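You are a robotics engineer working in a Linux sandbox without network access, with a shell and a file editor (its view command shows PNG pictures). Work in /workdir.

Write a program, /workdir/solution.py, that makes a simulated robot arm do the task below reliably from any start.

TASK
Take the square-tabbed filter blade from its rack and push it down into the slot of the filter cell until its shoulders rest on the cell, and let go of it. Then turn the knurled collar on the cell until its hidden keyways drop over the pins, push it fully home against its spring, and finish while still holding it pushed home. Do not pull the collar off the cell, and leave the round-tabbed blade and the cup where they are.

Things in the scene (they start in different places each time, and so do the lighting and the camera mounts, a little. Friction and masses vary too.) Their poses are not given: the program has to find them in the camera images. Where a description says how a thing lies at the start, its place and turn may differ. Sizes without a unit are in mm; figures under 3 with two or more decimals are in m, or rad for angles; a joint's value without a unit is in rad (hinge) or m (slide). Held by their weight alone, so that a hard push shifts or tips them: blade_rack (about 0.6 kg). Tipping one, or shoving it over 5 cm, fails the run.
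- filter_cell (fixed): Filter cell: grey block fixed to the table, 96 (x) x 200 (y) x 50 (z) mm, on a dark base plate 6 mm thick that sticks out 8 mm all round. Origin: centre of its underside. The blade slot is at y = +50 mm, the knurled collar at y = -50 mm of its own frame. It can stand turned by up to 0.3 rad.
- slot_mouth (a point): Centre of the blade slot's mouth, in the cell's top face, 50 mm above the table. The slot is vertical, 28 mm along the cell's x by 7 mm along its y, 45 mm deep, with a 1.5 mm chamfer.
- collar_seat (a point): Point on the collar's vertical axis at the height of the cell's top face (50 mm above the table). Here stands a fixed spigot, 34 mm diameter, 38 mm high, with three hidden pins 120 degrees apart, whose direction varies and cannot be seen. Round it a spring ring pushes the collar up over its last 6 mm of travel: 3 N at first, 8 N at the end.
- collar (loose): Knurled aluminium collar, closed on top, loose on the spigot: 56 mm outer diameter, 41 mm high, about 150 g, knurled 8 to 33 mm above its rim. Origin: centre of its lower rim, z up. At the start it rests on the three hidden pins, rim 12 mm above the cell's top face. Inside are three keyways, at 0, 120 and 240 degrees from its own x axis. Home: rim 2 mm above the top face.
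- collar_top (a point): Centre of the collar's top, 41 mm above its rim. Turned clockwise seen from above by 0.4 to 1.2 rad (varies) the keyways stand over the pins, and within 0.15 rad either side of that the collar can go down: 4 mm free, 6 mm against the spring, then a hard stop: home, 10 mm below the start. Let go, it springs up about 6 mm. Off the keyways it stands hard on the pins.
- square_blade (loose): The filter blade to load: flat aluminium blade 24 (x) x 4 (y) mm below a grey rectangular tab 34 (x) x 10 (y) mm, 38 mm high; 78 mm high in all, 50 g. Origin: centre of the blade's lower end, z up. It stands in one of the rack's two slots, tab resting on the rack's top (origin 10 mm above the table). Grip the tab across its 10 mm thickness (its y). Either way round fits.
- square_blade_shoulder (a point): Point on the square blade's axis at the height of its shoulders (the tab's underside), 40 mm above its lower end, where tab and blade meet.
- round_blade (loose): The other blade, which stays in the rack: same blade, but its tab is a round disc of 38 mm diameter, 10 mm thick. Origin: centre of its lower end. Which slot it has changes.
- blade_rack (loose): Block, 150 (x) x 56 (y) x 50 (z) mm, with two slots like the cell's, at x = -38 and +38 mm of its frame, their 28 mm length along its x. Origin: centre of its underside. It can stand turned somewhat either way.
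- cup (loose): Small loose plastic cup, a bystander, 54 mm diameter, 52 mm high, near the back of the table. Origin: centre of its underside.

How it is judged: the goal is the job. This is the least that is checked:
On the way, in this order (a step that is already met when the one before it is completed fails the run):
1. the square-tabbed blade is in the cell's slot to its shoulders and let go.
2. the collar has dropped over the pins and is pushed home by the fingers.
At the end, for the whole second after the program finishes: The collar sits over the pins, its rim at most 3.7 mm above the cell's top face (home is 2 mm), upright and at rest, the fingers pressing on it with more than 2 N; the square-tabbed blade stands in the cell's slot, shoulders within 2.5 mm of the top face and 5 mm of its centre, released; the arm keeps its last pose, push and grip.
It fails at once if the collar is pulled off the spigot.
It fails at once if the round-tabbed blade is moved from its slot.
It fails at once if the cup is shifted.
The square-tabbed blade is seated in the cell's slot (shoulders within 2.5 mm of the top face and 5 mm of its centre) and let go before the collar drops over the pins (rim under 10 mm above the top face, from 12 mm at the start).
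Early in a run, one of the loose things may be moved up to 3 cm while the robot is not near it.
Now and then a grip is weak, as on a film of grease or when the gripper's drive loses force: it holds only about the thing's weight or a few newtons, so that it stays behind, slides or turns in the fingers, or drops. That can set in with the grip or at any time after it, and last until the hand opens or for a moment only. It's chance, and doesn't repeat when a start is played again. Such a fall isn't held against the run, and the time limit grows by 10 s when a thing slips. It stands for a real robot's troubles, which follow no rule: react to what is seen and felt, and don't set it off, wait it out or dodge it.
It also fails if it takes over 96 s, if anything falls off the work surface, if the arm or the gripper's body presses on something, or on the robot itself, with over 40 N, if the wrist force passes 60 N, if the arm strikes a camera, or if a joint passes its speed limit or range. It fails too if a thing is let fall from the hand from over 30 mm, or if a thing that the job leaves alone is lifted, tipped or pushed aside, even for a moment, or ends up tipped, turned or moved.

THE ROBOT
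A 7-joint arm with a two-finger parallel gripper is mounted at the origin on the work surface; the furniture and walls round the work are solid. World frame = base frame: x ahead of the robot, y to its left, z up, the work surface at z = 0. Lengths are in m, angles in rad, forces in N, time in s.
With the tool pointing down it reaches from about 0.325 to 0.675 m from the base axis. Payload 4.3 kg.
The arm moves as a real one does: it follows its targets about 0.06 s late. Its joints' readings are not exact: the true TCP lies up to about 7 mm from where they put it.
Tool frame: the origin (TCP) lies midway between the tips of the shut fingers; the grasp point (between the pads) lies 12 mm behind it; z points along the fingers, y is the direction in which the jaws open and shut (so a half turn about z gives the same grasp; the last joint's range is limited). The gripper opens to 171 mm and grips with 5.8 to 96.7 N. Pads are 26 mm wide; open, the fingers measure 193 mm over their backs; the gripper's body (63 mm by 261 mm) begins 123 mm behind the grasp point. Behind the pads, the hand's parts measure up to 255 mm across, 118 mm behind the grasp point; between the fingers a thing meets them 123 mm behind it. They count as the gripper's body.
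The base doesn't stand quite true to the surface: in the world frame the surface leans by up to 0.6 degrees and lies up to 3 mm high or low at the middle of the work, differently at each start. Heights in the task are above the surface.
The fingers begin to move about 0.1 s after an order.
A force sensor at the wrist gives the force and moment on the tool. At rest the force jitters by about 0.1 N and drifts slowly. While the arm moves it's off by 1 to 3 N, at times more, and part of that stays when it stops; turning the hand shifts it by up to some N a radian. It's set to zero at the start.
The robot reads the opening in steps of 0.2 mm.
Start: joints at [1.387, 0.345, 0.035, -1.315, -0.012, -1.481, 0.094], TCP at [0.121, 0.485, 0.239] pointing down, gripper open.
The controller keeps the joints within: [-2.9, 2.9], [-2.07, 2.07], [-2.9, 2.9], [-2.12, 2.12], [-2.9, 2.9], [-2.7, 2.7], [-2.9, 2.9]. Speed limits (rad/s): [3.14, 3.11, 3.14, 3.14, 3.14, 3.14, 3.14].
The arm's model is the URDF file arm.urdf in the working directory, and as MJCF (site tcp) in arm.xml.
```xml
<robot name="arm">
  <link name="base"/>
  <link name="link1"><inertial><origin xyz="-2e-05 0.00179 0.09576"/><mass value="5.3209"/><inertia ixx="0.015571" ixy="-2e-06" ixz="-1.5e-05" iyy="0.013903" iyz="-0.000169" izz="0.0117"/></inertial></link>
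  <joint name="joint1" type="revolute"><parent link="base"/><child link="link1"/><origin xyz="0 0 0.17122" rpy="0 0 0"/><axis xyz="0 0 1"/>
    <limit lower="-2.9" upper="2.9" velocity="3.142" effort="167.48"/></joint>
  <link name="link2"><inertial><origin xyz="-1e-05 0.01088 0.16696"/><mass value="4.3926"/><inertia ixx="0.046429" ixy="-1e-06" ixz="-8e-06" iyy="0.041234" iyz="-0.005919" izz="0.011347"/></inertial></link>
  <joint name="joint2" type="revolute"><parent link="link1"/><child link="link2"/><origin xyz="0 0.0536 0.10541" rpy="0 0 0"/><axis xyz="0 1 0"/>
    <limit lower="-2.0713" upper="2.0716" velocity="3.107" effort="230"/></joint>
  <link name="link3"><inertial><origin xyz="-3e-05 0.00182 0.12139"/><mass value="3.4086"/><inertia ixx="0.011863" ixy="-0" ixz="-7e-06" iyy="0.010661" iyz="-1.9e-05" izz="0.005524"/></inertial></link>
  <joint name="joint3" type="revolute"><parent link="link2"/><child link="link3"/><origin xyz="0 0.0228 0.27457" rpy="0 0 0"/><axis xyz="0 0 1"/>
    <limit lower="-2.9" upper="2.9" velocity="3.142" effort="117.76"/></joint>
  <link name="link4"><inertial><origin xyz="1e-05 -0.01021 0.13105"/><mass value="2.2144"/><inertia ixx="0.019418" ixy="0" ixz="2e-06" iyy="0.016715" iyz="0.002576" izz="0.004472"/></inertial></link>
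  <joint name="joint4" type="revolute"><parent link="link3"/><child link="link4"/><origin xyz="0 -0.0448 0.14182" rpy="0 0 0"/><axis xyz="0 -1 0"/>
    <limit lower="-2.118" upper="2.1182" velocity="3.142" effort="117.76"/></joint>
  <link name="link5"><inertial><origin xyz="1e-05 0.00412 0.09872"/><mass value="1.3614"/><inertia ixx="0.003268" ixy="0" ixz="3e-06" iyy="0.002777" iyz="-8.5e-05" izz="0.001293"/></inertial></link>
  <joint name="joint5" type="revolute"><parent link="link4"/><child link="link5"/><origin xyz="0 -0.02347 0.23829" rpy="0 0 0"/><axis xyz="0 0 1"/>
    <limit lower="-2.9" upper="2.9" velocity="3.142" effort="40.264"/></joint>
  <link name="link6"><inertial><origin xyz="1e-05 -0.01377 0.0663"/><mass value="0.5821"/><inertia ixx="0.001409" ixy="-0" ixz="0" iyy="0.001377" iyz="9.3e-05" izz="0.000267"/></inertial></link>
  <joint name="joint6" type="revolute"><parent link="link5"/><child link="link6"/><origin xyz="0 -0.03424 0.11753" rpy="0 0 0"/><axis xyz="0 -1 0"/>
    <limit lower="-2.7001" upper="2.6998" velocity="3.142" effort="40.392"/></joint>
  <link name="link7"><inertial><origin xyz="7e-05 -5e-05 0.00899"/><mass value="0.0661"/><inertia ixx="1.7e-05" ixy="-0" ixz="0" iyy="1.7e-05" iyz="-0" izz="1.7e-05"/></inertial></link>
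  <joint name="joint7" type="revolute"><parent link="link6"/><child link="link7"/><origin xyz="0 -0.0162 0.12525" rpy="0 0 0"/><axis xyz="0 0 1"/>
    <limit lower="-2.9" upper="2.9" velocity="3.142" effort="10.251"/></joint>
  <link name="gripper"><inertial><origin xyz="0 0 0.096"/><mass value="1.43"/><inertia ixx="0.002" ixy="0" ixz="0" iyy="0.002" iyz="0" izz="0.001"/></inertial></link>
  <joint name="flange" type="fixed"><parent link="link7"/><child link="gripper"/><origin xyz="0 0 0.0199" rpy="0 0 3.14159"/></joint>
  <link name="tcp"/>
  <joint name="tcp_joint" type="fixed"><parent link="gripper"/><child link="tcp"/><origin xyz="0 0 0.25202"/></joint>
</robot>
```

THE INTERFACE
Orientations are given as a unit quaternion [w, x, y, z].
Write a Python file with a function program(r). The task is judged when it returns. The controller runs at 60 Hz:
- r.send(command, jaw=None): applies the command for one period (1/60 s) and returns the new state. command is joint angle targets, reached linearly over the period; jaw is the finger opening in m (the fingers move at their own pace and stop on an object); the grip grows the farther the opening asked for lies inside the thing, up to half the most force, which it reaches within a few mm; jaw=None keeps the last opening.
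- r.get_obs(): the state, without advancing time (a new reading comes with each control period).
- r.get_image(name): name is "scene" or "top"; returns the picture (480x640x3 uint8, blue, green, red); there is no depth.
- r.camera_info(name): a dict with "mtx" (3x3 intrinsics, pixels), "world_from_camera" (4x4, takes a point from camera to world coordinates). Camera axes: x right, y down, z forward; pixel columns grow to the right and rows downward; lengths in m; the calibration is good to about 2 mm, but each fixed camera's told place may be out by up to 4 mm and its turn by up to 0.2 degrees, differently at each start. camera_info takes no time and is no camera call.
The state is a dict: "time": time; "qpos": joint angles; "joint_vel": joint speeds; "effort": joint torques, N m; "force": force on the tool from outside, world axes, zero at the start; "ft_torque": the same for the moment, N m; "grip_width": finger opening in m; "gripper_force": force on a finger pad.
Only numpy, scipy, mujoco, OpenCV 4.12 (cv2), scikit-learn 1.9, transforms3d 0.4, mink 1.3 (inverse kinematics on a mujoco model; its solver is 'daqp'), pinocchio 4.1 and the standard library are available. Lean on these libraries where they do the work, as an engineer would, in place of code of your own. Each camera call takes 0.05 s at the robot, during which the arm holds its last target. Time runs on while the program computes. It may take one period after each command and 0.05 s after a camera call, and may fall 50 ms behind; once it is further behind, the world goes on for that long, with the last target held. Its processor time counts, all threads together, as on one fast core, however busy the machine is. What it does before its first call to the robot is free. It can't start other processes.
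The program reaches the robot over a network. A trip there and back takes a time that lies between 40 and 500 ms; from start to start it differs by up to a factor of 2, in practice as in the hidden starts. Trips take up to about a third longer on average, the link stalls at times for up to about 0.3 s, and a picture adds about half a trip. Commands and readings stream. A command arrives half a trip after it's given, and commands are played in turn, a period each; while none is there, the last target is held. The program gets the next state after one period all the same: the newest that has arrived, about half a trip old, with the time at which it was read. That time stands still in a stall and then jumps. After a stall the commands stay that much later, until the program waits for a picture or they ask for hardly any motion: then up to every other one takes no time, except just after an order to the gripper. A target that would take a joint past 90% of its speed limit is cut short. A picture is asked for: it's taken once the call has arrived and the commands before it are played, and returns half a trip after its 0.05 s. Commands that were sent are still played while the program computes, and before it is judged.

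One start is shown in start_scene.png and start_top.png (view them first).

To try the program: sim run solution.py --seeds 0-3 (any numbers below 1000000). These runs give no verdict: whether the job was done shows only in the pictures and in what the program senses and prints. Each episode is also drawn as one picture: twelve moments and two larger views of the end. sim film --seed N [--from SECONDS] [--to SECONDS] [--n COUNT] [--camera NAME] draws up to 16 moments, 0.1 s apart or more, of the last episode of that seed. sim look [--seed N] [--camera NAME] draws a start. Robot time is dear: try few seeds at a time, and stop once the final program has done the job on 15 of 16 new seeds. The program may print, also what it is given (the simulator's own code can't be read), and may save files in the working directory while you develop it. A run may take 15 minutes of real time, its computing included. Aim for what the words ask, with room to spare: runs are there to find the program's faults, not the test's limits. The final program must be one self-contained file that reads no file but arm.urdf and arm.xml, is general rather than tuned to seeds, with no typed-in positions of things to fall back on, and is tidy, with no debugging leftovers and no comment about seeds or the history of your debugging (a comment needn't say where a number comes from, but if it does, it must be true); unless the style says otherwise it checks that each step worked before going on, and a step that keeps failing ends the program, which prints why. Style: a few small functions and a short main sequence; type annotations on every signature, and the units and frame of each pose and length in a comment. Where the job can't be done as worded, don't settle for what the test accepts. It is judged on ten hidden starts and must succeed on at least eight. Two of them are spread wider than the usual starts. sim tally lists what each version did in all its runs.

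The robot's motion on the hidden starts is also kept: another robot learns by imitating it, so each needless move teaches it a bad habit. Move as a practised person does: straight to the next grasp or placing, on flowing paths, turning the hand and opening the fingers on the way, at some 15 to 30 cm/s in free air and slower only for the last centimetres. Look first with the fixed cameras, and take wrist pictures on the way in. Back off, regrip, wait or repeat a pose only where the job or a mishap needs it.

```bash
cd /workdir; ls -la; cat arm.xml; sim --help; nproc
```

View /workdir/start_scene.png

View /workdir/start_top.png

```text
total 816
drwxr-xr-x  3 agent agent   4096 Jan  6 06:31 .
drwxr-xr-x 23 root  root    4096 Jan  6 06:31 ..
-rw-r--r--  1 agent agent   3476 Jan  1  1970 arm.urdf
-rw-r--r--  1 agent agent   2412 Jan  1  1970 arm.xml
drwxr-xr-x  2 agent agent   4096 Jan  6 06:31 pics
-rw-r--r--  1 agent agent 300802 Jan  1  1970 start_scene.png
-rw-r--r--  1 agent agent 510065 Jan  1  1970 start_top.png
<mujoco model="arm">
  <compiler angle="radian" eulerseq="XYZ"/>
  <worldbody>
    <body name="link1" pos="0 0 0.17122" euler="0 0 0">
      <joint name="joint1" axis="0 0 1" range="-2.9 2.9" armature="4.42"/>
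      <inertial pos="-2e-05 0.00179 0.09576" mass="5.3209" fullinertia="0.015571 0.013903 0.0117 -2e-06 -1.5e-05 -0.000169"/>
      <body name="link2" pos="0 0.0536 0.10541" euler="0 0 0">
        <joint name="joint2" axis="0 1 0" range="-2.0713 2.0716" armature="7.55"/>
        <inertial pos="-1e-05 0.01088 0.16696" mass="4.3926" fullinertia="0.046429 0.041234 0.011347 -1e-06 -8e-06 -0.005919"/>
        <body name="link3" pos="0 0.0228 0.27457" euler="0 0 0">
          <joint name="joint3" axis="0 0 1" range="-2.9 2.9" armature="2.63"/>
          <inertial pos="-3e-05 0.00182 0.12139" mass="3.4086" fullinertia="0.011863 0.010661 0.005524 -0 -7e-06 -1.9e-05"/>
          <body name="link4" pos="0 -0.0448 0.14182" euler="0 0 0">
            <joint name="joint4" axis="0 -1 0" range="-2.118 2.1182" armature="1.61"/>
            <inertial pos="1e-05 -0.01021 0.13105" mass="2.2144" fullinertia="0.019418 0.016715 0.004472 0 2e-06 0.002576"/>
            <body name="link5" pos="0 -0.02347 0.23829" euler="0 0 0">
              <joint name="joint5" axis="0 0 1" range="-2.9 2.9" armature="0.283"/>
              <inertial pos="1e-05 0.00412 0.09872" mass="1.3614" fullinertia="0.003268 0.002777 0.001293 0 3e-06 -8.5e-05"/>
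              <body name="link6" pos="0 -0.03424 0.11753" euler="0 0 0">
                <joint name="joint6" axis="0 -1 0" range="-2.7001 2.6998" armature="0.269"/>
                <inertial pos="1e-05 -0.01377 0.0663" mass="0.5821" fullinertia="0.001409 0.001377 0.000267 -0 0 9.3e-05"/>
                <body name="link7" pos="0 -0.0162 0.12525" euler="0 0 0">
                  <joint name="joint7" axis="0 0 1" range="-2.9 2.9" armature="0.0308"/>
                  <inertial pos="7e-05 -5e-05 0.00899" mass="0.0661" fullinertia="1.7e-05 1.7e-05 1.7e-05 -0 0 -0"/>
                  <body name="gripper" pos="0 0 0.0199" euler="0 0 3.14159">
                    <inertial pos="0 0 0.096" mass="1.43" diaginertia="0.002 0.002 0.001"/>
                    <site name="tcp" pos="0 0 0.25202"/>
                  </body>
                </body>
              </body>
            </body>
          </body>
        </body>
      </body>
    </body>
  </worldbody>
</mujoco>usage: sim [-h] {run,look,film,tally} ...

positional arguments:
  {run,look,film,tally}

options:
  -h, --help            show this help message and exit
4
```

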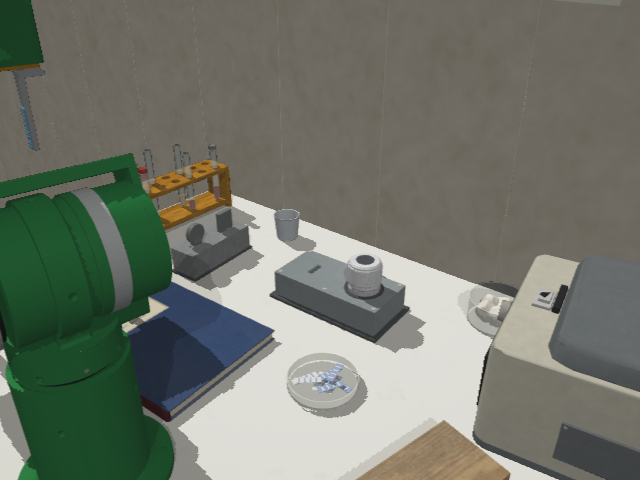

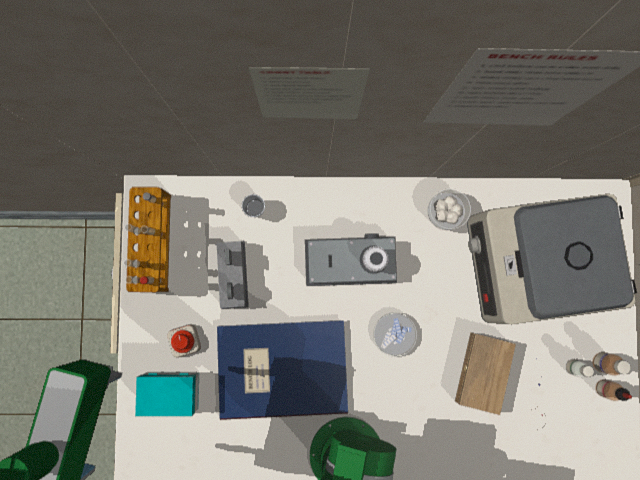

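```bash
cd /workdir; for c in run look film tally; do sim $c --help; done; ls pics; sim look --seed 1; sim look --seed 2 --camera top; ls pics; python -c "import matplotlib; print(1)"; python --version
```

```text
usage: sim run [-h] [--seeds SEEDS] [--film] program

positional arguments:
  program

options:
  -h, --help     show this help message and exit
  --seeds SEEDS
  --film
usage: sim look [-h] [--seed SEED] [--camera CAMERA]

options:
  -h, --help       show this help message and exit
  --seed SEED
  --camera CAMERA
usage: sim film [-h] [--seed SEED] [--from START] [--to STOP] [--n N]
                [--camera CAMERA]

options:
  -h, --help       show this help message and exit
  --seed SEED
  --from START
  --to STOP
  --n N
  --camera CAMERA
usage: sim tally [-h] [program]

positional arguments:
  program

options:
  -h, --help  show this help message and exit
picture: /workdir/pics/look_1.png
picture: /workdir/pics/look_2.png
look_1.png
look_2.png
Python 3.13.15
Traceback (most recent call last):
  File "<string>", line 1, in <module>
    import matplotlib; print(1)
    ^^^^^^^^^^^^^^^^^
ModuleNotFoundError: No module named 'matplotlib'
```

View /workdir/pics/look_1.png

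View /workdir/pics/look_2.png

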